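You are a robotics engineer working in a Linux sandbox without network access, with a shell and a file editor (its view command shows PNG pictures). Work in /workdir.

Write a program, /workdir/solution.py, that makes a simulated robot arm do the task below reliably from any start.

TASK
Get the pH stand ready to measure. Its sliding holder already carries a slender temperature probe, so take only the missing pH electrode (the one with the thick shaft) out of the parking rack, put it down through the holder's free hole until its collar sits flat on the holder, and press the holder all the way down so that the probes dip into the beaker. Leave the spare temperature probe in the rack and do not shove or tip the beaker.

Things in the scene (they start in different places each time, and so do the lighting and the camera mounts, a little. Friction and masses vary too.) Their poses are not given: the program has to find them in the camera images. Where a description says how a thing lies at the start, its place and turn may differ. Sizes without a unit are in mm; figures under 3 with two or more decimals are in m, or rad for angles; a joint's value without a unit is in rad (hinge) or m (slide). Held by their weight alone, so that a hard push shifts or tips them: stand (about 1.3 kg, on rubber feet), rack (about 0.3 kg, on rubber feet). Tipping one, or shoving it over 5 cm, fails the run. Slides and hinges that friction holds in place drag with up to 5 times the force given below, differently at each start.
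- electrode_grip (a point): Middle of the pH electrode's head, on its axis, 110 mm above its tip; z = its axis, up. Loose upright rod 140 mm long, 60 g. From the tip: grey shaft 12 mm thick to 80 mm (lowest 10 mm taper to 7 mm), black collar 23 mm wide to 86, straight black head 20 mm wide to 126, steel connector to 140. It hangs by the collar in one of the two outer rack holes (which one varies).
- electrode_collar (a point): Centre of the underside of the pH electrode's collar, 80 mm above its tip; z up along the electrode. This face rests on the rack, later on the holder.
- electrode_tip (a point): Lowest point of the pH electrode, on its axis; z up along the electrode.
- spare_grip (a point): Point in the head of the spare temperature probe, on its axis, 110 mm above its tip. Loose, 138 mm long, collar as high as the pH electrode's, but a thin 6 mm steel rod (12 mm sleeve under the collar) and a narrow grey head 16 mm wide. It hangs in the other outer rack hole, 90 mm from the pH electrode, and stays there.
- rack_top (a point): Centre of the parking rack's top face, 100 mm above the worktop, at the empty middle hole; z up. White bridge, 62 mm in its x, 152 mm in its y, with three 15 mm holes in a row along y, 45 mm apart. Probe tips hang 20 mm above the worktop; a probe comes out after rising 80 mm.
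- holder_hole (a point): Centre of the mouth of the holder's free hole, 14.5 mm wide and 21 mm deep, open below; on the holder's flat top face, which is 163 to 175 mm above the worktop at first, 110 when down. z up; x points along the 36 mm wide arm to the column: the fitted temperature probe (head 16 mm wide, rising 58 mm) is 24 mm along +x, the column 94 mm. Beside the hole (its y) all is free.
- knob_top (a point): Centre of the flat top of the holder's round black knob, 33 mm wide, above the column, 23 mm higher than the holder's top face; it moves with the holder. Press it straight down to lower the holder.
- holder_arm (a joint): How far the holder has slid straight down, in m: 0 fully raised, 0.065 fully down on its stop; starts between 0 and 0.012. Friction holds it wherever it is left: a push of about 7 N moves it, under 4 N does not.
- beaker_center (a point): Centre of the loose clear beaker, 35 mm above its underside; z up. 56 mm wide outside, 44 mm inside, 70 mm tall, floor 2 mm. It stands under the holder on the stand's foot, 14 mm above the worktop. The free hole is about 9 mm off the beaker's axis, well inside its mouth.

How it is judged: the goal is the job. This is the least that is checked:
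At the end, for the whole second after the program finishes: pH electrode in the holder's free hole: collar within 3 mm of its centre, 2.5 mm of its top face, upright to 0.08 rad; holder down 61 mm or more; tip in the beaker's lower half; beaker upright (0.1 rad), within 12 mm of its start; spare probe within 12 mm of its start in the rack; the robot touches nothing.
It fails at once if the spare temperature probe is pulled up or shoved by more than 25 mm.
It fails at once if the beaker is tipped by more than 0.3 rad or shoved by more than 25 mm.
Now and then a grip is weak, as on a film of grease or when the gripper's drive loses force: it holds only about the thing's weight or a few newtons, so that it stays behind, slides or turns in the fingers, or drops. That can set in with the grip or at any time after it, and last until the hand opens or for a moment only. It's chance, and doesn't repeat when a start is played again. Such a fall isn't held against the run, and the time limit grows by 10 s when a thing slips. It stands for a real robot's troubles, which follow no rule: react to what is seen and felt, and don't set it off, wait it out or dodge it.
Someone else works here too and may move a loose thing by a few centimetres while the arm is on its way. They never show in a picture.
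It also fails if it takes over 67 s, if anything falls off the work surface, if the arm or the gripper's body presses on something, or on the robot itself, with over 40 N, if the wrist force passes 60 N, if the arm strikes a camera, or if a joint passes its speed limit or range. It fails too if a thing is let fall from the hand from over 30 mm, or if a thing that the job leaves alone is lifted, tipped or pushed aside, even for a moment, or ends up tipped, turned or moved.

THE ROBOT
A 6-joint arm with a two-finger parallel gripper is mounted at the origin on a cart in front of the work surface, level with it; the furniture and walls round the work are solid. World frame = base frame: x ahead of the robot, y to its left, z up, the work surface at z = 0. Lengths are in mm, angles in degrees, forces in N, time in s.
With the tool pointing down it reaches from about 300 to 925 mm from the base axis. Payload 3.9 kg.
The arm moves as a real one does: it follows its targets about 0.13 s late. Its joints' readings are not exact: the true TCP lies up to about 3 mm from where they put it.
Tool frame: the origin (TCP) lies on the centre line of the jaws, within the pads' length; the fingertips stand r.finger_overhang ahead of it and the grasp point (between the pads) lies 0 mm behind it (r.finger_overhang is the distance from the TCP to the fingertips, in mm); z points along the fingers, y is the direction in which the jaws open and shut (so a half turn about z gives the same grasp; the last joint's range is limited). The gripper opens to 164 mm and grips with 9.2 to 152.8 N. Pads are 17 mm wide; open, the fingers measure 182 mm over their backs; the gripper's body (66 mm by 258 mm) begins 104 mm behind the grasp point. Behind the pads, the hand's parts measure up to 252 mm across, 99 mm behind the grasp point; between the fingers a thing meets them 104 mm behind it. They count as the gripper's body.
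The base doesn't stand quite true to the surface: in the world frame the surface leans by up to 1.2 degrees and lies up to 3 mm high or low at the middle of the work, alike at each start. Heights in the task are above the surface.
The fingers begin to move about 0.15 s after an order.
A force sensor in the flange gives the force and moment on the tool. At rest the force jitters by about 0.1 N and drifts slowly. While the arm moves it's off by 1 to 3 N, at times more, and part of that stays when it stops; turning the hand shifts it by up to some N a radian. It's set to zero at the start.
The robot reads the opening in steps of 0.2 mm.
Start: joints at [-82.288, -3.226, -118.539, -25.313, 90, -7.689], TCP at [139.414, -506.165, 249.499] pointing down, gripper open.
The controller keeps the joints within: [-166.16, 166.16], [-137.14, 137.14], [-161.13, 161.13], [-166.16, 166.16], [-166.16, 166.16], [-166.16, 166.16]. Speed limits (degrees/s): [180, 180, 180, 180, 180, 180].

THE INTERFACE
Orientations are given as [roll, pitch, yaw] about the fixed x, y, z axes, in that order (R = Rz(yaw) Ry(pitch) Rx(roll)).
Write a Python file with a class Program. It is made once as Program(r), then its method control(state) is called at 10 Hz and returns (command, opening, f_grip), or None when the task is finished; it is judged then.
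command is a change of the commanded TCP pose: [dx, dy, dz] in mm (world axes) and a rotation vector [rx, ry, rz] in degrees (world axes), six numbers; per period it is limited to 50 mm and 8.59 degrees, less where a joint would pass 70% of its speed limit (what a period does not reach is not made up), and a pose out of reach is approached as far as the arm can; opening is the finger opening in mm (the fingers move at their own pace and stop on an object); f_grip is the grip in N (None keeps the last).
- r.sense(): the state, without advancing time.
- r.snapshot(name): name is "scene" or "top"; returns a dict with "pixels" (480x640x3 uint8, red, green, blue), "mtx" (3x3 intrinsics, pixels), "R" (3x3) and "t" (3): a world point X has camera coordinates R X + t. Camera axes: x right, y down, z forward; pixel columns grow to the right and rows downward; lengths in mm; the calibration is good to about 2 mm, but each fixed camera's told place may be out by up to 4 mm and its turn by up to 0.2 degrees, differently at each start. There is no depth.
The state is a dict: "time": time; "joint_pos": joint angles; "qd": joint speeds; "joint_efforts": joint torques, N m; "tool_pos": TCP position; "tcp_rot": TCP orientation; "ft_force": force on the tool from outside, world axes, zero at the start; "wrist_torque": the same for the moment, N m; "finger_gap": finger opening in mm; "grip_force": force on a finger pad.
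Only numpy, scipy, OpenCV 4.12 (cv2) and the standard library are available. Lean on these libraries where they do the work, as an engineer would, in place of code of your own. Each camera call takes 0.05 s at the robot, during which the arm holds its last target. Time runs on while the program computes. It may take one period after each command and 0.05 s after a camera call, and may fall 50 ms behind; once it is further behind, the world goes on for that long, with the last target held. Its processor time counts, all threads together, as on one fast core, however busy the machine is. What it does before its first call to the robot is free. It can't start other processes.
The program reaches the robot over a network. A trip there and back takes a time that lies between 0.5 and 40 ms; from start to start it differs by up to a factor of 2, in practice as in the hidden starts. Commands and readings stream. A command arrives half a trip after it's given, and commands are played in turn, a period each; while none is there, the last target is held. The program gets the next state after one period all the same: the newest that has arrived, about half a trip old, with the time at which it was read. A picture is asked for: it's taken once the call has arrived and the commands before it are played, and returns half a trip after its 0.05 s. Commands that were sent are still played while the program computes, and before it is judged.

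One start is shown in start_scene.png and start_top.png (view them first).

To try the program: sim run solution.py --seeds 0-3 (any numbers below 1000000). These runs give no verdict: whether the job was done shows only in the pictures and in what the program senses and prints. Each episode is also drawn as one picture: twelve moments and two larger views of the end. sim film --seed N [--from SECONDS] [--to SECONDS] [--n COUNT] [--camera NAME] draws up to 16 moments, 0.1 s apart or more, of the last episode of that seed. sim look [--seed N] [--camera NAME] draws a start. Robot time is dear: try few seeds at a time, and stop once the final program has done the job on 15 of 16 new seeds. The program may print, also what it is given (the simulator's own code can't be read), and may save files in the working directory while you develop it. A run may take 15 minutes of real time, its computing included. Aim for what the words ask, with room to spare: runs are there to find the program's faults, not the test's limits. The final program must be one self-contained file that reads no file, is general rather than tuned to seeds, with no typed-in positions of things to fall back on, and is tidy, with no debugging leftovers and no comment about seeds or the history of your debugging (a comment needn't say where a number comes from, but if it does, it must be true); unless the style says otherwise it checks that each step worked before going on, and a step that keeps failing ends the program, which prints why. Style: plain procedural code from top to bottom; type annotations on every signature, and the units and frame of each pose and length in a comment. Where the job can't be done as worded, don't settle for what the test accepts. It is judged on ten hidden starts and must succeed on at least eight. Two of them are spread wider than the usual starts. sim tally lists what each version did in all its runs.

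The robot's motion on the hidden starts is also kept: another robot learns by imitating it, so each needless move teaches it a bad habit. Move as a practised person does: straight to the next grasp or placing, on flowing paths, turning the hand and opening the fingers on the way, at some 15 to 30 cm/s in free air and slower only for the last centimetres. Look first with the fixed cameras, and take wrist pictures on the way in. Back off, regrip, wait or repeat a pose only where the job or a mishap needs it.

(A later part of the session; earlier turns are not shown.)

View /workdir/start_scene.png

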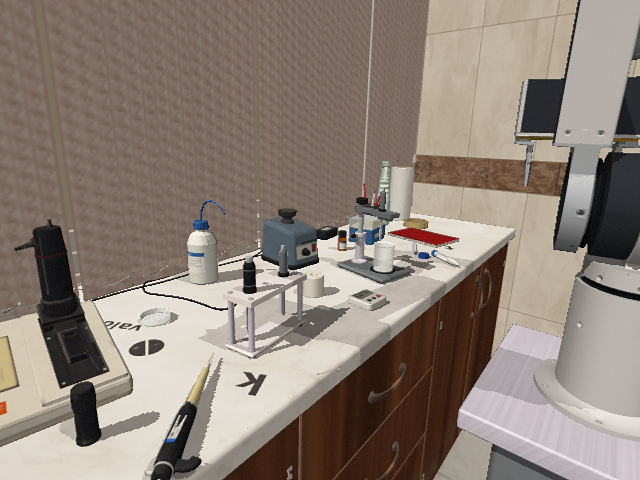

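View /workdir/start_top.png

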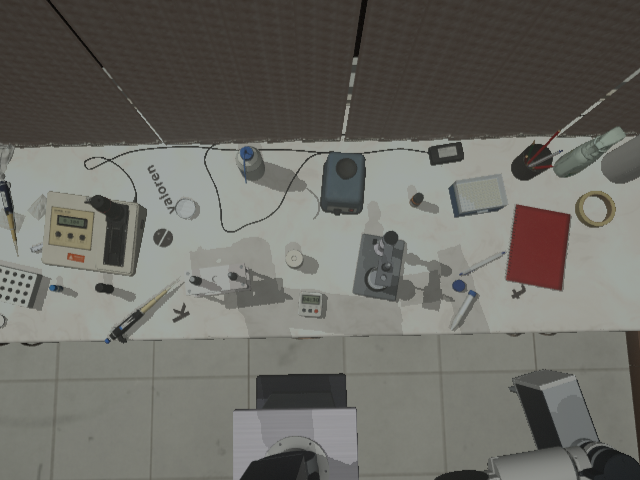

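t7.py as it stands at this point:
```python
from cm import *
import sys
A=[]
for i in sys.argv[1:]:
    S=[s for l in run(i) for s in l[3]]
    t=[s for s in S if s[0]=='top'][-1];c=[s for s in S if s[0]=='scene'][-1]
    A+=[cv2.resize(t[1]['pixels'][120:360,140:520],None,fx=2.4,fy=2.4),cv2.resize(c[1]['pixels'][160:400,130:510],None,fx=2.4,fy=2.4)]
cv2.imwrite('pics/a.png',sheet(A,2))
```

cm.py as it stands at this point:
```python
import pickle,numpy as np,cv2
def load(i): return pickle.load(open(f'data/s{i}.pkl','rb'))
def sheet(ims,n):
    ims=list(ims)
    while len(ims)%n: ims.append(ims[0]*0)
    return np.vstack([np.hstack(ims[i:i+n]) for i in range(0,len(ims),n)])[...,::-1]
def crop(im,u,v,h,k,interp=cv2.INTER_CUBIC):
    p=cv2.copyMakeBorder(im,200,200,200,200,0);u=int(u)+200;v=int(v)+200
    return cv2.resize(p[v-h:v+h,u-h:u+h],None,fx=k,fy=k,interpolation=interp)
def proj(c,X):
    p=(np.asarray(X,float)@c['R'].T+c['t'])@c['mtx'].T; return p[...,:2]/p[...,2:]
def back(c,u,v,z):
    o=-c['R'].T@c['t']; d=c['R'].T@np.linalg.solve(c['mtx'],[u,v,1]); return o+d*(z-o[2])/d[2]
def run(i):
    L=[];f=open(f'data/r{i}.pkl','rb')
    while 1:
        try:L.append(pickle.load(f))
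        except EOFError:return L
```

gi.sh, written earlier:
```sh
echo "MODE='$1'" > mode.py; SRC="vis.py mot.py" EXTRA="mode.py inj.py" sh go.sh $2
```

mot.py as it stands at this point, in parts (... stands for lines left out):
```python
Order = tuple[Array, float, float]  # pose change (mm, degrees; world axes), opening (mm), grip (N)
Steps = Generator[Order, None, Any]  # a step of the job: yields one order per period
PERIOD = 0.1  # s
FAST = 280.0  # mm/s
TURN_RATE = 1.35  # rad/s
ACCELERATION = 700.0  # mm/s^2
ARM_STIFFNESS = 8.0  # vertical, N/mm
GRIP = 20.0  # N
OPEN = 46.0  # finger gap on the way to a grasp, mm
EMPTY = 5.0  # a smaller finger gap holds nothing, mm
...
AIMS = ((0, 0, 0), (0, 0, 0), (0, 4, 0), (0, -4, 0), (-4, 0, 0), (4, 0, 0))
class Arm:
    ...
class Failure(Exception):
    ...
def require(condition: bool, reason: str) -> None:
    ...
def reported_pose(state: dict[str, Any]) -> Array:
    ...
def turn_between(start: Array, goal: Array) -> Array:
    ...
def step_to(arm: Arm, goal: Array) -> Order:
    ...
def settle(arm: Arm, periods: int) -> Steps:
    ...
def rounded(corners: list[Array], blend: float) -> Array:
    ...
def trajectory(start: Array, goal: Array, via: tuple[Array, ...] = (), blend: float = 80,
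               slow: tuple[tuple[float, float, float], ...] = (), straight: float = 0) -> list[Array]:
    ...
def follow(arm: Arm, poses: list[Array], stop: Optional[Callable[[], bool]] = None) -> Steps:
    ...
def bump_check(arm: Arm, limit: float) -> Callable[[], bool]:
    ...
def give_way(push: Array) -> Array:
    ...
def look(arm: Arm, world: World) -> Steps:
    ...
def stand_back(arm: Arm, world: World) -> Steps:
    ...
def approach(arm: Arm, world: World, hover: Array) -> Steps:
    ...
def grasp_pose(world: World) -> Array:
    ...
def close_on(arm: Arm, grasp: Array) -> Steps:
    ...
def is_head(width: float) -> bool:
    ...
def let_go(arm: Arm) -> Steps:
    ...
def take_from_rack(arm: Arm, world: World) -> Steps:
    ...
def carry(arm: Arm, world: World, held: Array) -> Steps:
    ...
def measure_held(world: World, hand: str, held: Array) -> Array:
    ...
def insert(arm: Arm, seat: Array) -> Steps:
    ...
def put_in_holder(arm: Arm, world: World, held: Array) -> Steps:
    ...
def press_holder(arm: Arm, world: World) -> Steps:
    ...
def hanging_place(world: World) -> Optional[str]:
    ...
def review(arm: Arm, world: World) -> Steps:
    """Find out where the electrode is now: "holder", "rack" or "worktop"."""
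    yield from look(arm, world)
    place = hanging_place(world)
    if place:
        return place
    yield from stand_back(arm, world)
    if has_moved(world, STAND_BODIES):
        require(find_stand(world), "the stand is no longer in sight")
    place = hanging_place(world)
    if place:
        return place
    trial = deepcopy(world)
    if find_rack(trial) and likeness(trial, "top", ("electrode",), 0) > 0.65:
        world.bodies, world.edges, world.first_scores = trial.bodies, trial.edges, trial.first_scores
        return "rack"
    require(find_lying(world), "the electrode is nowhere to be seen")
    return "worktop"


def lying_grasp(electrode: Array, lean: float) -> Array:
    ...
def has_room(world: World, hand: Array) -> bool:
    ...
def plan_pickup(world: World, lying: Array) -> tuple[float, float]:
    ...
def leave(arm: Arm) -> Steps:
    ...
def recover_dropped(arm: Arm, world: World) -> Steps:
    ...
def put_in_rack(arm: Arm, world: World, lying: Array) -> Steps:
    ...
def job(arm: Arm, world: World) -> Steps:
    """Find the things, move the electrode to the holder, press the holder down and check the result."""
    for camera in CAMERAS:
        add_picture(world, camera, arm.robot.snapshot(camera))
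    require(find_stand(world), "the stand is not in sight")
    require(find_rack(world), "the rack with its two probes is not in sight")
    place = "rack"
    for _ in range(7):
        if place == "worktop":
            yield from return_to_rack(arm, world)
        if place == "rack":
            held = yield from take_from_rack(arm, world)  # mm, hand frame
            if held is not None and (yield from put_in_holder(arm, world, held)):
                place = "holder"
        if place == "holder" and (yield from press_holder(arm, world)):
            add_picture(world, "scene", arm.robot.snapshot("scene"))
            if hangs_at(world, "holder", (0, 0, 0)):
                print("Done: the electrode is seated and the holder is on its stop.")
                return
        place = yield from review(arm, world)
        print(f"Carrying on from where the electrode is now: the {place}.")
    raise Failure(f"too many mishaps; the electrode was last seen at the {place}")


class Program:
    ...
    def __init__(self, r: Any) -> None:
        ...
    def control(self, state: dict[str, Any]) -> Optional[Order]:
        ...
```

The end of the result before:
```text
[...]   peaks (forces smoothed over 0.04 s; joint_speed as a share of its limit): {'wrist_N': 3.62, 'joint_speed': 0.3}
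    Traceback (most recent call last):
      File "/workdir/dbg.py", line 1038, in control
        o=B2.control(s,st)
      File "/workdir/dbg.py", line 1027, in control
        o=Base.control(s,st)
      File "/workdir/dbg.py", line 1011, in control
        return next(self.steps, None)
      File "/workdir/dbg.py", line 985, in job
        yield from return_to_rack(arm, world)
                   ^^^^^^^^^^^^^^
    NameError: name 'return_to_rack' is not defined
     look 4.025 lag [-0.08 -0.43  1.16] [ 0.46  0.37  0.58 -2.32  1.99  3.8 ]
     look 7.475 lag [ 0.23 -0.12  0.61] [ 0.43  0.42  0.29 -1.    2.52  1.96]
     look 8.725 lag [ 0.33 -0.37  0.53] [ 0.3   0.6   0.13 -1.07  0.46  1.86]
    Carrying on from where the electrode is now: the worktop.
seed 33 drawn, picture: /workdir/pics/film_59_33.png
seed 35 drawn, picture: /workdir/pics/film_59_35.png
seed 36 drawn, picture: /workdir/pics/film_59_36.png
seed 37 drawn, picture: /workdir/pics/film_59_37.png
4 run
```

```bash
cd /workdir; export OMP_NUM_THREADS=1; sed -i 's/yield from return_to_rack/yield from recover_dropped/' mot.py; wc -l vis.py mot.py; grep -h '^def ' vis.py mot.py | cut -d'(' -f1 | sort | uniq -d; python3 t7.py 36 37
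```

View /workdir/pics/a.png

```text
  519 vis.py
  495 mot.py
 1014 total
```

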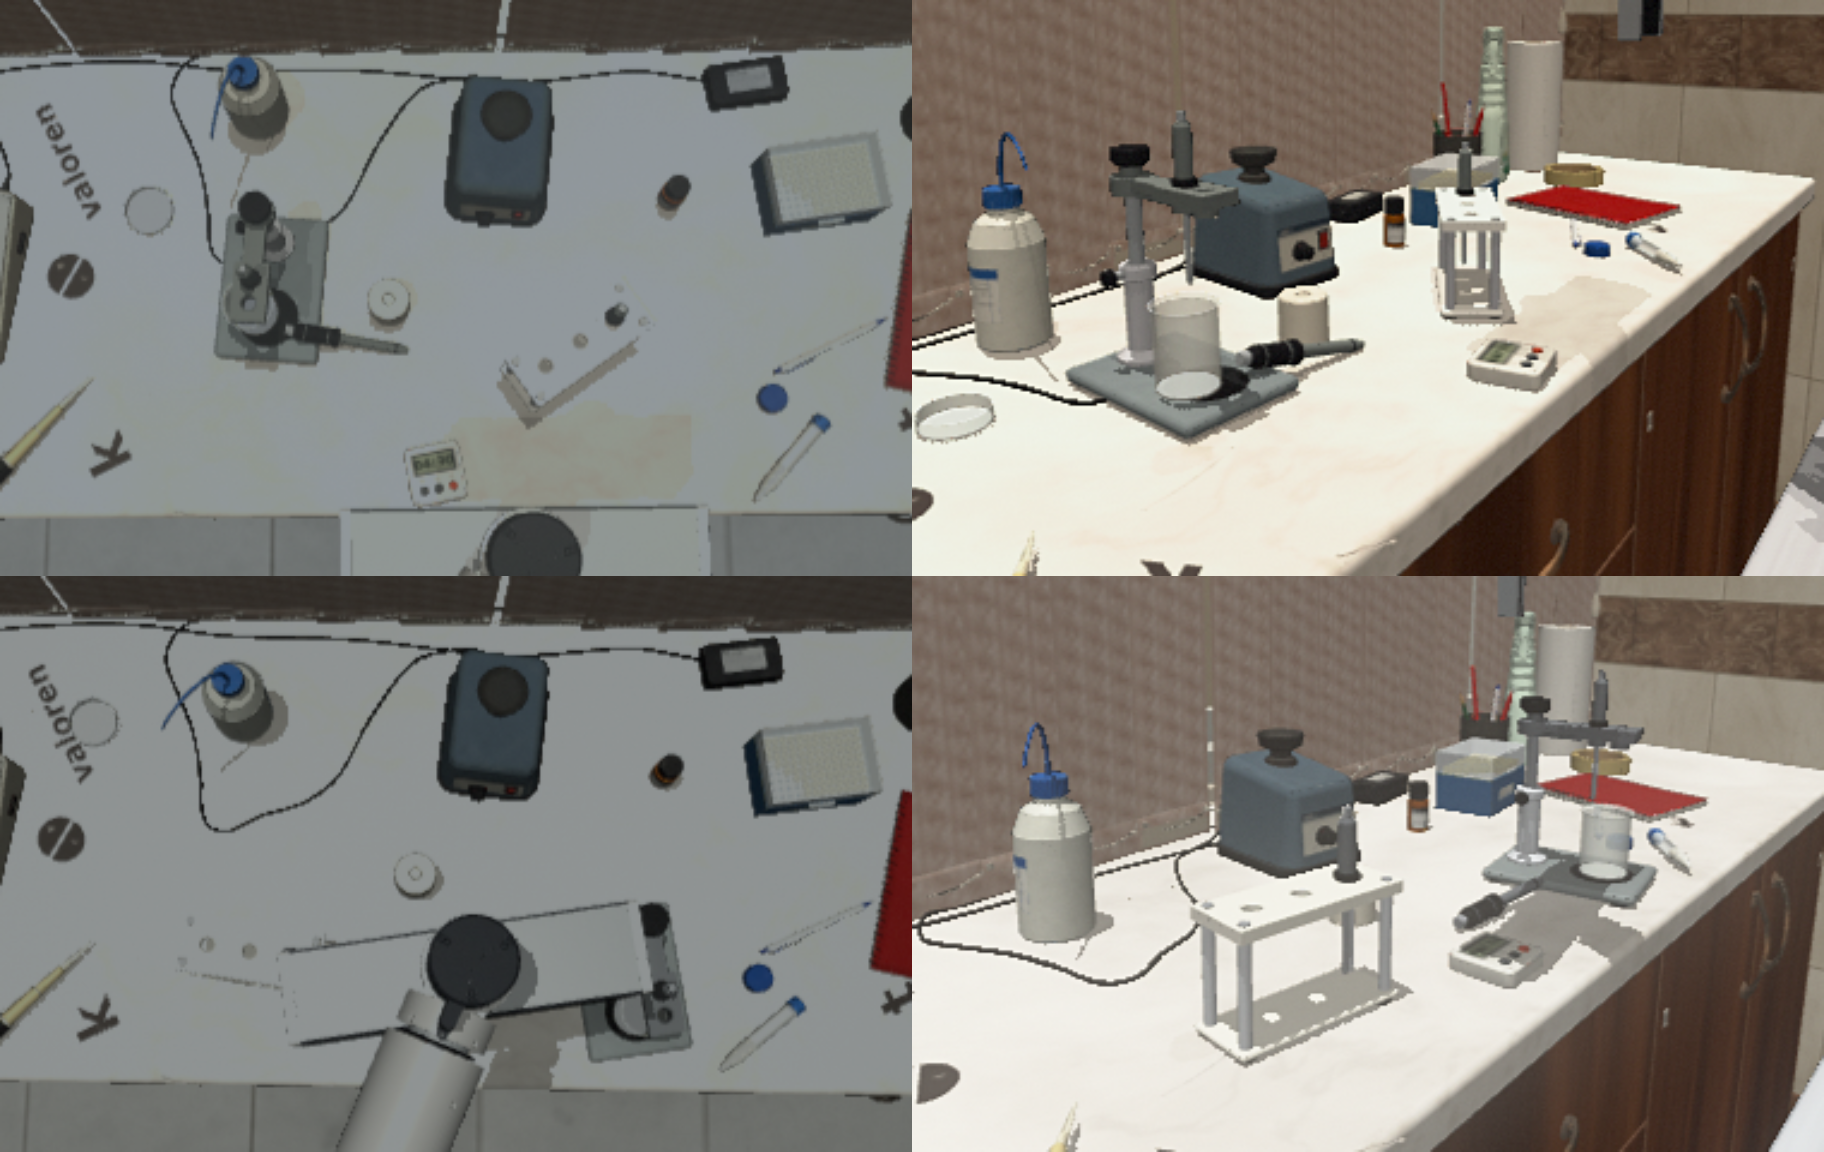

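```bash
cd /workdir; export OMP_NUM_THREADS=1; python3 - <<'E'
s=open('mot.py').read()
a='''    place = hanging_place(world)
    if place:
        return place
    trial = deepcopy(world)
    if find_rack(trial) and likeness(trial, "top", ("electrode",), 0) > 0.65:'''
assert a in s
s=s.replace(a,'''    place = hanging_place(world)
    if place == "holder" or (place == "rack" and likeness(world, "top", ("electrode",), 1) > 0.6):
        return place
    trial = deepcopy(world)
    if find_rack(trial) and likeness(trial, "top", ("electrode",), 0) > 0.6:''')
open('mot.py','w').write(s)
E
sh gi.sh drop 33,35,37 | grep -v ' look '
```

```text
seed 33: ran (35.91 s, 2.76 s of it while the program computed)
  peaks (forces smoothed over 0.04 s; joint_speed as a share of its limit): {'wrist_N': 24.79, 'joint_speed': 0.55}
    Carrying on from where the electrode is now: the worktop.
      held -1.5 0.0 0.59 [-0.07  0.   -0.24 -0.12 -2.16 -0.  ]
    Carrying on from where the electrode is now: the rack.
      held -1.5 0.0 0.6 [ 0.05  0.    0.1   0.02 -1.58 -0.  ]
    Done: the electrode is seated and the holder is on its stop.
seed 35: ran (17.42 s, 0.71 s of it while the program computed)
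  peaks (forces smoothed over 0.04 s; joint_speed as a share of its limit): {'wrist_N': 21.59, 'joint_speed': 0.31}
    Carrying on from where the electrode is now: the rack.
      held -1.5 0.0 0.77 [-0.25 -0.   -0.09  0.01 -2.73 -0.  ]
    Done: the electrode is seated and the holder is on its stop.
seed 37: ran (34.96 s, 2.88 s of it while the program computed)
  peaks (forces smoothed over 0.04 s; joint_speed as a share of its limit): {'wrist_N': 26.31, 'joint_speed': 0.7}
    Carrying on from where the electrode is now: the worktop.
      held -1.5 -0.02 0.42 [ 0.64 -0.03  0.67 -0.01  0.79 -0.  ]
    Carrying on from where the electrode is now: the rack.
      held 0.0 0.0 0.55 [ 0.02  0.   -0.59  0.03 -4.65 -0.  ]
    Done: the electrode is seated and the holder is on its stop.
seed 33 drawn, picture: /workdir/pics/film_62_33.png
seed 35 drawn, picture: /workdir/pics/film_62_35.png
seed 37 drawn, picture: /workdir/pics/film_62_37.png
3 run
```

View /workdir/pics/film_62_37.png

```bash
cd /workdir; sed -n '/seed 37: ran/,$p' out.txt | grep look; python3 -c "
from cm import *
np.set_printoptions(precision=0,suppress=True)
for i in (33,37):
  L=run(i);Q=np.array([l[0]['joint_pos'] for l in L]);V=np.array([l[0]['qd'] for l in L]);print(Q.min(0),Q.max(0),abs(V).max(0),L[abs(V).max(1).argmax()][0]['time'])"; cat mot.py
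```

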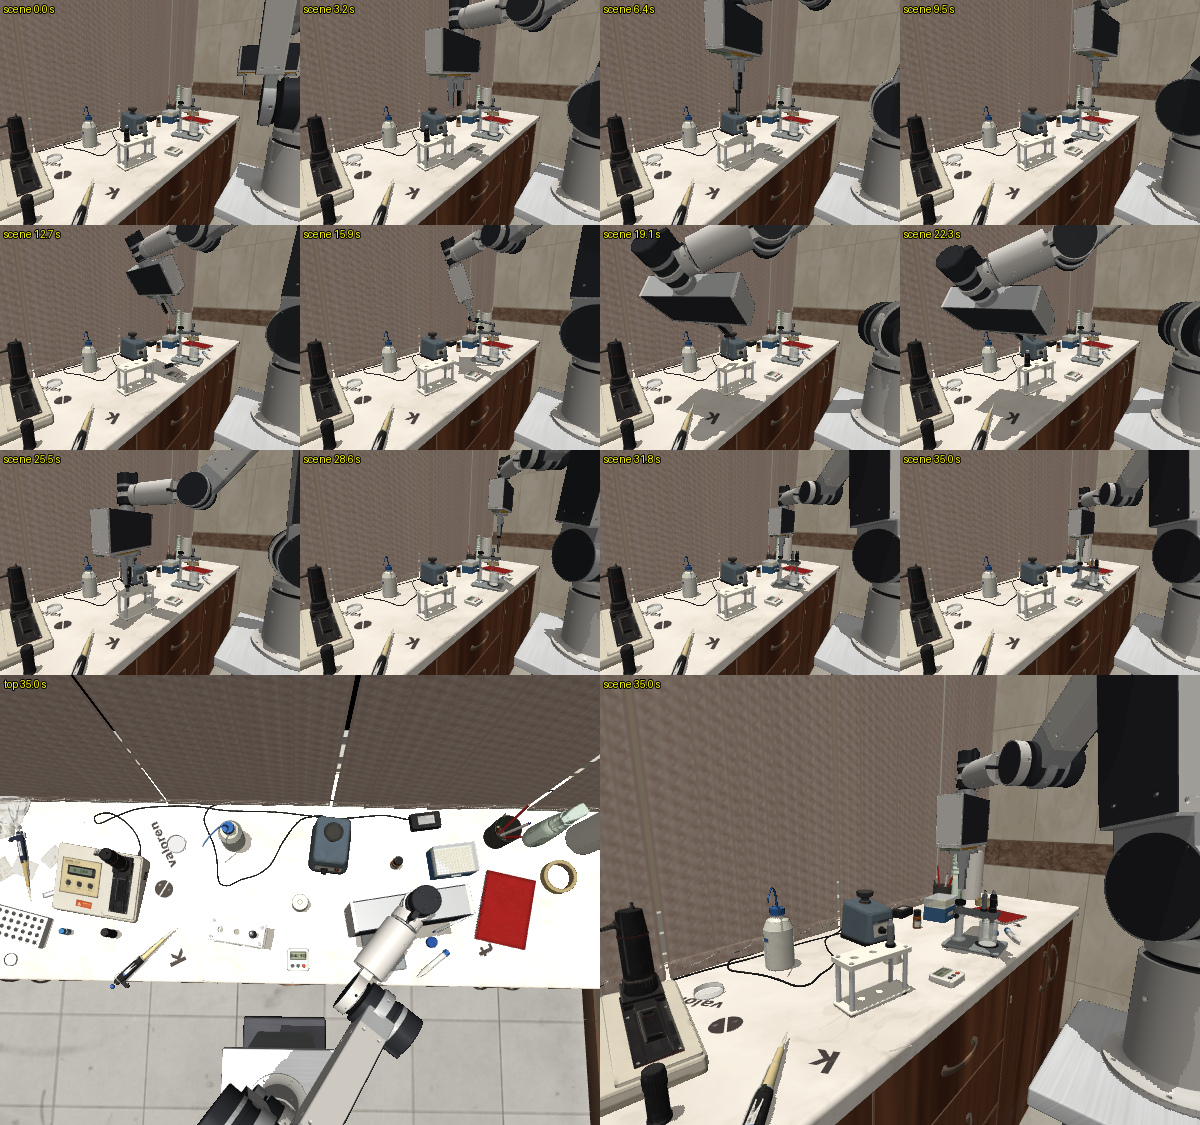

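```text
     look 4.0333 lag [-0.09 -0.38  1.15] [ 0.46  0.35  0.59 -2.3   1.97  3.74]
     look 7.4917 lag [ 0.26 -0.09  0.65] [ 0.41  0.43  0.26 -0.9   2.56  1.95]
     look 8.75 lag [ 0.32 -0.38  0.5 ] [ 0.31  0.63  0.16 -0.94  0.14  1.6 ]
     look 18.8917 lag [ 0.16 -2.96  1.13] [-0.36  0.39  1.64 -1.13 -0.39  1.56]
     look 21.9917 lag [-0.25 -3.25 -0.32] [ 0.    0.37  1.44 -0.86 -0.25  1.13]
     look 23.8583 lag [ 0.18 -3.38  1.01] [ 0.05 -0.28  0.44 -1.81  1.17  3.5 ]
     look 28.1167 lag [ 0.02 -2.37  0.29] [-0.91  1.43 -0.33 -0.19  0.66  0.42]
[ -82.  -37. -136.  -47.   40. -123.] [ 37.  27. -85.  13. 131.  26.] [ 42.  45.  51.  62.  43. 100.] 15.8083
[ -82.  -37. -138.  -69.   38.  -77.] [  37.   31. -108.   -1.   91.  120.] [ 71.  43.  40.  87.  68. 125.] 18.0


# ---------------------------------------------------------------- moving the arm

Order = tuple[Array, float, float]  # pose change (mm, degrees; world axes), opening (mm), grip (N)
Steps = Generator[Order, None, Any]  # a step of the job: yields one order per period

PERIOD = 0.1  # s
FAST = 280.0  # mm/s
TURN_RATE = 1.35  # rad/s
ACCELERATION = 700.0  # mm/s^2
ARM_STIFFNESS = 8.0  # vertical, N/mm
GRIP = 20.0  # N
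OPEN = 46.0  # finger gap on the way to a grasp, mm
EMPTY = 5.0  # a smaller finger gap holds nothing, mm
# Where the tip is aimed on successive tries; mm, holder frame.
AIMS = ((0, 0, 0), (0, 0, 0), (0, 4, 0), (0, -4, 0), (-4, 0, 0), (4, 0, 0))


@dataclass
class Arm:
    """The robot and what it was last told."""
    robot: Any
    state: dict[str, Any]
    target: Array  # commanded hand pose, mm, world frame as the cameras see it
    error: Array = field(default_factory=pose)  # takes the hand's reported pose to its seen one, mm
    opening: float = OPEN  # mm


class Failure(Exception):
    """A step that cannot be completed."""


def require(condition: bool, reason: str) -> None:
    """End the job with `reason` unless `condition` holds."""
    if not condition:
        raise Failure(reason)


def reported_pose(state: dict[str, Any]) -> Array:
    """Hand pose by the joint readings; mm, world frame."""
    tool = Rotation.from_euler("xyz", state["tcp_rot"], degrees=True).as_rotvec()
    return pose(state["tool_pos"], tool) @ pose(turn=(np.pi, 0, 0))


def turn_between(start: Array, goal: Array) -> Array:
    """Rotation vector (rad, world axes) that turns one pose into another."""
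    return Rotation.from_matrix(goal[:3, :3] @ start[:3, :3].T).as_rotvec()


def step_to(arm: Arm, goal: Array) -> Order:
    """The order that takes the hand to a nearby pose (mm, world frame) in one period."""
    start, end = np.linalg.solve(arm.error, [arm.target, goal])  # as the joint readings have them
    arm.target = goal
    return np.r_[(end - start)[:3, 3], np.degrees(turn_between(start, end))], arm.opening, GRIP


def settle(arm: Arm, periods: int) -> Steps:
    """Let the arm and the fingers catch up with their orders."""
    for _ in range(periods):
        yield step_to(arm, arm.target)


def rounded(corners: list[Array], blend: float) -> Array:
    """Dense path by way of `corners`, each cut from up to `blend` before it; mm, world frame."""
    u = np.linspace(0, 1, 16)[:, None]
    path = [corners[0][None]]
    for i in range(1, len(corners) - 1):
        ends = []
        for j in (i - 1, i + 1):
            leg = corners[j] - corners[i]
            share = 0.95 if j in (0, len(corners) - 1) else 0.5
            ends.append(corners[i] + leg * min(share, blend / (np.linalg.norm(leg) + 1e-6)))
        path.append((1 - u) ** 2 * ends[0] + 2 * u * (1 - u) * corners[i] + u ** 2 * ends[1])
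    return np.vstack(path + [corners[-1]])


def trajectory(start: Array, goal: Array, via: tuple[Array, ...] = (), blend: float = 80,
               slow: tuple[tuple[float, float, float], ...] = (), straight: float = 0) -> list[Array]:
    """Hand poses, one per period, on a flowing path from `start` to `goal`; mm, world frame.

    `slow` lists stretches as (from, to) in mm before the goal and their speed in mm/s.
    The hand does not turn during the first `straight` mm."""
    path = rounded([start[:3, 3], *via, goal[:3, 3]], blend)
    marks = np.r_[0, np.cumsum(np.linalg.norm(np.diff(path, axis=0), axis=1) + 1e-6)]
    length, turn = marks[-1], turn_between(start, goal)
    along = np.linspace(0, length, 300)
    turned = 0.5 - 0.5 * np.cos(np.interp(along, (min(straight, length / 2), length), (0, np.pi)))
    limit = np.minimum(FAST, TURN_RATE / (np.gradient(turned, along) * np.linalg.norm(turn) + 1e-9))
    for far, near, speed in slow:
        limit[(length - along <= far) & (length - along >= near) & (limit > speed)] = speed
    limit[[0, -1]] = 0
    speeds = np.sqrt((limit ** 2 + 2 * ACCELERATION * abs(along[:, None] - along)).min(1))
    times = np.r_[0, np.cumsum(2 * np.diff(along) / (speeds[1:] + speeds[:-1]))]
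    poses = []
    for mark in np.interp(np.linspace(0, times[-1], int(times[-1] / PERIOD) + 2)[1:], times, along):
        frame = pose(turn=turn * np.interp(mark, along, turned)) @ start
        frame[:3, 3] = [np.interp(mark, marks, axis) for axis in path.T]
        poses.append(frame)
    return poses


def follow(arm: Arm, poses: list[Array], stop: Optional[Callable[[], bool]] = None) -> Steps:
    """Play hand poses (mm, world frame); returns False if `stop` cut the move short."""
    for goal in poses:
        yield step_to(arm, goal)
        if stop and stop():
            return False
    return True


def bump_check(arm: Arm, limit: float) -> Callable[[], bool]:
    """A test of whether the force on the hand has changed by over `limit` N from now."""
    rest = arm.state["ft_force"]  # N, world axes
    return lambda: bool(np.linalg.norm(arm.state["ft_force"] - rest) > limit)


def give_way(push: Array) -> Array:
    """Sideways step (mm, world axes) that relieves a force on the hand (N, world axes)."""
    side = push - UP * (push @ UP)
    size = np.linalg.norm(side) + 1e-9
    return side / size * np.clip(0.06 * (size - 1.5), 0, 0.6)


# ---------------------------------------------------------------- the steps of the job

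def look(arm: Arm, world: World) -> Steps:
    """Take both pictures and correct the hand's pose by them; returns the hand's body name."""
    yield from settle(arm, 2)
    top, arm.state, scene = arm.robot.snapshot("top"), arm.robot.sense(), arm.robot.snapshot("scene")
    add_picture(world, "top", top)
    add_picture(world, "scene", scene)
    earlier = [name for name in world.bodies if name.startswith("hand")]
    for name in earlier:
        world.bodies[name].parts = []  # its edges still pin the cameras down, but it hides nothing
    hand, reported = f"hand {len(earlier)}", reported_pose(arm.state)
    put(world, hand, Body(reported, HAND_SPREAD, hand_parts(arm.state["finger_gap"])))
    fit(world, [(camera, hand) for camera in CAMERAS], 4)
    error = where(world, hand) @ np.linalg.inv(reported)
    arm.target, arm.error = error @ np.linalg.inv(arm.error) @ arm.target, error
    print(' look', arm.state['time'], 'lag', (where(world, hand) - arm.target)[:3, 3], world.bodies[hand].shift * [1, 1, 1, 1e3, 1e3, 1e3])  #DBG
    if np.linalg.norm((where(world, hand) - arm.target)[:3, 3]) > 6:  # the arm could not get there
        arm.target = where(world, hand)
    return hand


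def stand_back(arm: Arm, world: World) -> Steps:
    """After a mishap, clear the top camera's view and look again; returns the hand's body name."""
    here = arm.target[:3, 3]
    goal = pose(np.r_[330 * here[:2] / np.linalg.norm(here[:2]), max(here[2], 290)])  # mm, world frame
    yield from follow(arm, trajectory(arm.target, goal, (np.r_[here[:2], goal[2, 3]],), 50, straight=60))
    return (yield from look(arm, world))


def approach(arm: Arm, world: World, hover: Array) -> Steps:
    """Fly to `hover` (mm, world frame), over the stand if it is in the way and round the base."""
    start, end = arm.target[:3, 3], hover[:3, 3] + 45 * UP
    line = np.linspace(start, end, 40)  # mm, world frame
    tall = apply(where(world, "holder"), (55, 0, 58))  # above the holder's arm, mm, world frame
    via = [line[20], end]
    if np.linalg.norm((line - tall)[:, :2], axis=1).min() < 100:
        via = [np.r_[point[:2], tall[2] + 40] for point in (line[12], end)]
    via[0][:2] *= max(1.0, 360 / np.linalg.norm(line[:, :2], axis=1).min())
    overhead = np.linalg.norm((end - start)[:2]) < 15
    yield from follow(arm, trajectory(arm.target, hover, () if overhead else tuple(via), 120))


def grasp_pose(world: World) -> Array:
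    """Hand pose (mm, world frame) on the hanging electrode's head, jaws already square to the holder."""
    electrode, grasp = where(world, "electrode"), where(world, "holder")
    # Near the stand the grip is higher, so that the gripper's body clears the fitted probe.
    height = 26 if np.linalg.norm((apply(grasp, (24, 0, 0)) - electrode[:3, 3])[:2]) > 150 else 35
    grasp[:3, 3] = apply(electrode, (0, 0, height))
    return grasp


def close_on(arm: Arm, grasp: Array) -> Steps:
    """Move in to `grasp` (mm, world frame) and grip; returns the width felt (mm).

    Lets go and backs out unless that is the electrode's head."""
    hover, width = arm.target, 0.0
    if (yield from follow(arm, trajectory(hover, grasp), bump_check(arm, 8))):
        arm.opening = 0
        yield from follow(arm, [grasp] * 8, lambda: arm.state["grip_force"] > GRIP / 2)
        width = arm.state["finger_gap"]
        if is_head(width):
            return width
        yield from let_go(arm)
    yield from follow(arm, trajectory(arm.target, hover))
    return width


def is_head(width: float) -> bool:
    """Whether a finger gap (mm) fits the electrode's 20 mm head."""
    return 18 < width < 24


def let_go(arm: Arm) -> Steps:
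    """Open the fingers; they are clear of the head by the time the next move takes effect."""
    arm.opening = 38
    yield from settle(arm, 2)


def take_from_rack(arm: Arm, world: World) -> Steps:
    """Grip the electrode in the rack; returns its pose (mm, hand frame), or None on a miss."""
    arm.opening = OPEN
    yield from approach(arm, world, pose(60 * UP) @ grasp_pose(world))
    yield from look(arm, world)
    if has_moved(world, RACK_BODIES):
        print("The rack has been moved.")
        return None
    width = yield from close_on(arm, grasp_pose(world))
    if is_head(width):
        return pose(apply(np.linalg.inv(arm.target), where(world, "electrode")[:3, 3]))
    print(f"The fingers closed to {width:.1f} mm, which is not the electrode's head.")
    if 14 < width <= 18:  # the spare probe: the electrode is in the other outer hole
        put_rack(world, where(world, "rack") @ pose(turn=(0, 0, np.pi)))
    return None


def carry(arm: Arm, world: World, held: Array) -> Steps:
    """Lift the electrode (pose `held`: mm, hand frame) and bring it over the hole from the free side.

    Returns False if the fingers feel it slip on the way."""
    holder, here, gap = where(world, "holder"), arm.target[:3, 3], arm.state["finger_gap"]
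    hover = holder @ pose((0, 0, SHAFT + 30)) @ np.linalg.inv(held)  # mm, world frame
    sideways = np.clip((here - hover[:3, 3]) @ holder[:3, 1] / 2, -60, 60)  # mm, holder frame
    via = (here + UP * max((hover[:3, 3] - here) @ UP, 0), hover[:3, 3] + holder[:3, :3] @ (-5, sideways, 0))
    return (yield from follow(arm, trajectory(arm.target, hover, via, straight=90),
                              lambda: arm.state["finger_gap"] < gap - 3))


def measure_held(world: World, hand: str, held: Array) -> Array:
    """The electrode's pose in the hand (mm, hand frame), allowing for a slide or turn away from `held`."""
    put(world, "electrode", Body(held, HELD_SPREAD, ELECTRODE, hand))
    edges, frame = outline(world, "scene", "electrode"), where(world, hand)
    slips = np.mgrid[-30:9:1.5, -0.3:0.31:0.02].reshape(2, -1).T  # slide in mm, turn in rad
    turns = Rotation.from_euler("y", slips[:, 1]).as_matrix()
    points = (apply(held, edges.points) + slips[:, :1, None] * held[:3, 2]) @ turns.transpose(0, 2, 1)
    strength = contrast(world.images["scene"], edges, project(world, "scene", apply(frame, points)).transpose(1, 0, 2))
    scores = np.average(strength / (strength + 0.06), axis=0, weights=1 + edges.dark)
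    slide, turn = slips[np.argmax(scores - np.minimum(abs(slips) * (0.002, 1.5), (0.015, 0.08)).sum(1))]
    put(world, "electrode", Body(pose(turn=(0, turn, 0)) @ held @ pose((0, 0, slide)), HELD_SPREAD, ELECTRODE, hand))
    fit(world, [("scene", "electrode")], 0)
    print('  held', slide, round(turn, 2), scores.max().round(2), world.bodies['electrode'].shift * [1, 1, 1, 1e3, 1e3, 1e3])  #DBG
    return np.linalg.inv(where(world, hand)) @ where(world, "electrode")


def insert(arm: Arm, seat: Array) -> Steps:
    """Lower the hand to `seat` (mm, world frame) by feel; backs out and returns False on a block or slip."""
    hover, rest, gap = arm.target, arm.state["ft_force"], arm.state["finger_gap"]
    slow = ((SHAFT + 5, SHAFT - 6, 30), (SHAFT, 0, 160), (3, 0, 12))
    drift = np.zeros(3)  # mm, world axes
    for goal in trajectory(hover, pose(-1 * UP) @ seat, (seat[:3, 3] + (SHAFT + 16) * UP,), 10, slow):
        yield step_to(arm, pose(drift) @ goal)
        push = arm.state["ft_force"] - rest
        height = (apply(arm.error, arm.state["tool_pos"]) - seat[:3, 3]) @ UP  # of the collar, mm
        drift += give_way(push)
        slipped = abs(arm.state["finger_gap"] - gap) > 2
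        if slipped or push @ UP > 5:
            if height < SHAFT / 4 and not slipped:  # the shaft is through, so this is the collar
                return True
            yield from follow(arm, trajectory(arm.target, hover))
            return False
    return True


def put_in_holder(arm: Arm, world: World, held: Array) -> Steps:
    """Seat the electrode (pose `held`: mm, hand frame) and let go; returns False if it is lost."""
    misses = 0
    for _ in range(8):
        if not (yield from carry(arm, world, held)):
            yield from settle(arm, 2)
            if arm.state["finger_gap"] < EMPTY:
                return False
            held = held @ pose((0, 0, -30))  # the fingers have caught the connector
            continue
        hand = yield from look(arm, world)
        if arm.state["finger_gap"] < EMPTY:
            return False
        held = measure_held(world, hand, held)
        if misses:
            fit(world, [("scene", "holder")], 4)  # a miss may have pushed it down
        if has_moved(world, STAND_BODIES):
            print("The stand has been moved.")
            yield from stand_back(arm, world)
            require(find_stand(world), "the stand is no longer in sight")
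            continue
        seat = where(world, "holder") @ pose(AIMS[misses % len(AIMS)]) @ np.linalg.inv(held)  # mm, world frame
        require(np.linalg.norm((seat - arm.target)[:2, 3]) < 20, "the arm cannot get above the hole")
        if (yield from insert(arm, seat)):
            yield from let_go(arm)
            return True
        if arm.state["finger_gap"] < EMPTY:
            return False
        print("The tip missed the hole.")
        misses += 1
    raise Failure("the electrode does not go into the holder's hole")


def press_holder(arm: Arm, world: World) -> Steps:
    """Hop over the probes, push the knob down with shut fingers and lift off; True if the stop was felt."""
    over_knob = 23 + arm.robot.finger_overhang  # TCP above the holder's top face while pressing, mm
    here = arm.target[:3, 3]  # mm, world frame, as are the next three
    touch = where(world, "holder") @ pose((94, 0, over_knob))
    clear = apply(touch, (0, 0, 61))
    bottom = apply(where(world, "stand"), (94, 0, HOLDER_DOWN + over_knob))
    via = (here + UP * max((clear - here) @ UP, 0), clear)
    for goal in trajectory(arm.target, pose(-20 * UP) @ touch, via, 28, ((24, 0, 50),), straight=50):
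        near = np.linalg.norm((goal - touch)[:2, 3]) < 80
        if near:
            arm.opening = 0
        yield step_to(arm, goal)
        if near and (goal - touch)[:3, 3] @ UP < 0:
            break
    rest, drag = arm.state["ft_force"], []  # N, world axes; upward force in each period, N
    for _ in range(60):
        push = arm.state["ft_force"] - rest
        drag.append(push @ UP)
        height = (apply(arm.error, arm.state["tool_pos"]) - bottom) @ UP  # above the stop, mm
        stopped = np.linalg.norm(push) > 48 or (height < 4 and drag[-1] > np.median(drag[-12:]) + 5)
        if stopped or height < -5:
            break
        to_go = (arm.target[:3, 3] - bottom) @ UP + drag[-1] / ARM_STIFFNESS  # mm
        speed = np.clip(5 * (to_go - 2), 7, 80)  # mm/s
        yield step_to(arm, pose(give_way(push) - speed * PERIOD * UP) @ arm.target)
    yield from follow(arm, trajectory(arm.target, pose(35 * UP) @ arm.target))
    if stopped:
        put(world, "holder", Body(pose((0, 0, HOLDER_DOWN + height)), SLIDING_SPREAD, HOLDER, "stand"))
    return stopped and height < 4


# ---------------------------------------------------------------- after a mishap

def hanging_place(world: World) -> Optional[str]:
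    """Where the scene picture shows the electrode hanging: "holder", "rack" or None."""
    if hangs_at(world, "holder", (0, 0, 0)) and not has_moved(world, STAND_BODIES):
        return "holder"
    for y in (45, 0):  # mm, rack frame
        if hangs_at(world, "rack", (0, y, 100)) and not has_moved(world, RACK_BODIES):
            return "rack"
    return None


def review(arm: Arm, world: World) -> Steps:
    """Find out where the electrode is now: "holder", "rack" or "worktop"."""
    yield from look(arm, world)
    place = hanging_place(world)
    if place:
        return place
    yield from stand_back(arm, world)
    if has_moved(world, STAND_BODIES):
        require(find_stand(world), "the stand is no longer in sight")
    place = hanging_place(world)
    if place == "holder" or (place == "rack" and likeness(world, "top", ("electrode",), 1) > 0.6):
        return place
    trial = deepcopy(world)
    if find_rack(trial) and likeness(trial, "top", ("electrode",), 0) > 0.6:
        world.bodies, world.edges, world.first_scores = trial.bodies, trial.edges, trial.first_scores
        return "rack"
    require(find_lying(world), "the electrode is nowhere to be seen")
    return "worktop"


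def lying_grasp(electrode: Array, lean: float) -> Array:
    """Hand pose on a lying electrode's head, leaning by `lean` rad to the connector; mm, world frame."""
    head = apply(electrode, (0, 0, 28))
    heading = np.arctan2(electrode[1, 2], electrode[0, 2])
    flip = np.pi * (electrode[:2, 2] @ head[:2] < 0)  # keeps the last joint near the middle of its range
    return pose(head + 5 * UP, (0, 0, heading)) @ pose(turn=(0, lean, 0)) @ pose(turn=(0, 0, flip))


def has_room(world: World, hand: Array) -> bool:
    """Whether the hand can come down to a pose (mm, world frame) clear of the stand and the rack."""
    grid = np.mgrid[0:1:4j, 0:1:12j, 0:1:8j].reshape(3, -1).T
    points = apply(hand, np.vstack([part.low + grid * np.subtract(part.high, part.low)
                                    for part in hand_parts(OPEN)]))
    for name in ("stand", "holder", "rack", "spare"):
        local = apply(np.linalg.inv(where(world, name)), points)
        for part in world.bodies[name].parts:
            if ((local[:, :2] + 6 > part.low[:2]).all(1) & (local - (6, 6, 0) < part.high).all(1)).any():
                return False
    return True


def plan_pickup(world: World, lying: Array) -> tuple[float, float]:
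    """The least turn of the electrode at `lying` (mm, world frame) that allows a leaning grip, and that lean; rad.

    The hand has room to lean only across the arm, neither back to the base nor out to the wall."""
    collar = lying[:3, 3]  # mm, world frame
    outward = collar[:2] / np.linalg.norm(collar[:2])
    upright = lying_grasp(lying, 0)
    wrist = np.arctan2(upright[1, 0], upright[0, 0]) - np.arctan2(outward[1], outward[0])  # rad
    turns = sorted(range(-170, 171, 10), key=abs) if has_room(world, upright) else [0]  # degrees
    for turn in np.radians(turns):
        turned = pose(collar, turn * UP) @ pose(-collar) @ lying
        for lean in np.radians([45, 35] if turn else [45, 35, 25]):
            grasp = lying_grasp(turned, lean)
            across = abs(grasp[:2, 2] @ outward - 0.09) < (0.2 if turn else 0.31)
            if across and abs(wrist + turn) < 2.5 and has_room(world, grasp):
                return turn, lean
    raise Failure("the hand cannot get at the dropped electrode")


def leave(arm: Arm) -> Steps:
    """Let go and rise clear."""
    yield from let_go(arm)
    yield from follow(arm, trajectory(arm.target, pose(80 * UP) @ arm.target))


def recover_dropped(arm: Arm, world: World) -> Steps:
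    """Return a dropped electrode to the rack, or first turn it where it lies so that this is possible."""
    lying = where(world, "electrode")
    turn, lean = plan_pickup(world, lying)
    grasp = lying_grasp(lying, 0 if turn else lean)
    arm.opening = OPEN
    yield from follow(arm, trajectory(arm.target, pose((0, 0, arm.target[2, 3] - grasp[2, 3])) @ grasp))
    if not is_head((yield from close_on(arm, grasp))):
        return
    if turn:
        turned = pose(lying[:3, 3], turn * UP) @ pose(-lying[:3, 3]) @ grasp  # mm, world frame
        via = (grasp[:3, 3] + 25 * UP, turned[:3, 3] + 25 * UP)
        yield from follow(arm, trajectory(grasp, turned, via, 10, straight=15), bump_check(arm, 25))
        yield from leave(arm)
    else:
        yield from put_in_rack(arm, world, lying)


def put_in_rack(arm: Arm, world: World, lying: Array) -> Steps:
    """Raise the electrode gripped at `lying` (mm, world frame) and hang it up, leaning the other way."""
    grasp, collar = arm.target, lying[:3, 3]  # mm, world frame
    side = np.sign(grasp[:3, 0] @ lying[:3, 2])  # whether the connector is on the hand's +x or -x side
    held = pose(apply(np.linalg.inv(grasp), collar) * (1, 0, 1),  # mm, hand frame
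                (0, side * np.arccos(grasp[:3, 2] @ lying[:3, 2]), 0))
    mouth = apply(where(world, "rack"), (0, 45, 100))  # mm, world frame
    away = np.sign(mouth[1] - where(world, "stand")[1, 3])  # the hand leans away from the stand
    yaw = np.arctan2(mouth[1], mouth[0]) - side * away * np.pi / 2
    hole = pose(mouth - WORKTOP[:3, 3]) @ WORKTOP @ pose(turn=(0, 0, yaw))  # mm, world frame
    hover = hole @ pose((0, 0, SHAFT + 30)) @ np.linalg.inv(held)
    upright = pose((*collar[:2], 350), (0, 0, np.arctan2(collar[1], collar[0])))
    yield from follow(arm, trajectory(grasp, upright, straight=200))
    yield from follow(arm, trajectory(upright, hover, (hover[:3, 3] + 110 * UP,), 50))
    hand = yield from look(arm, world)
    for _ in range(3):
        if arm.state["finger_gap"] < EMPTY:
            return
        held = measure_held(world, hand, held)
        if (yield from insert(arm, hole @ np.linalg.inv(held))):
            yield from leave(arm)
            return
        hand = yield from look(arm, world)
    raise Failure("the dropped electrode does not go back into the rack")


# ---------------------------------------------------------------- the job

def job(arm: Arm, world: World) -> Steps:
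    """Find the things, move the electrode to the holder, press the holder down and check the result."""
    for camera in CAMERAS:
        add_picture(world, camera, arm.robot.snapshot(camera))
    require(find_stand(world), "the stand is not in sight")
    require(find_rack(world), "the rack with its two probes is not in sight")
    place = "rack"
    for _ in range(7):
        if place == "worktop":
            yield from recover_dropped(arm, world)
        if place == "rack":
            held = yield from take_from_rack(arm, world)  # mm, hand frame
            if held is not None and (yield from put_in_holder(arm, world, held)):
                place = "holder"
        if place == "holder" and (yield from press_holder(arm, world)):
            add_picture(world, "scene", arm.robot.snapshot("scene"))
            if hangs_at(world, "holder", (0, 0, 0)):
                print("Done: the electrode is seated and the holder is on its stop.")
                return
        place = yield from review(arm, world)
        print(f"Carrying on from where the electrode is now: the {place}.")
    raise Failure(f"too many mishaps; the electrode was last seen at the {place}")


class Program:
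    """Runs the job, one order per call."""

    def __init__(self, r: Any) -> None:
        state = r.sense()
        self.arm = Arm(r, state, reported_pose(state))
        self.steps = job(self.arm, World())

    def control(self, state: dict[str, Any]) -> Optional[Order]:
        self.arm.state = state
        try:
            return next(self.steps, None)
        except Failure as failure:
            print(f"Giving up: {failure}")
            return None
```

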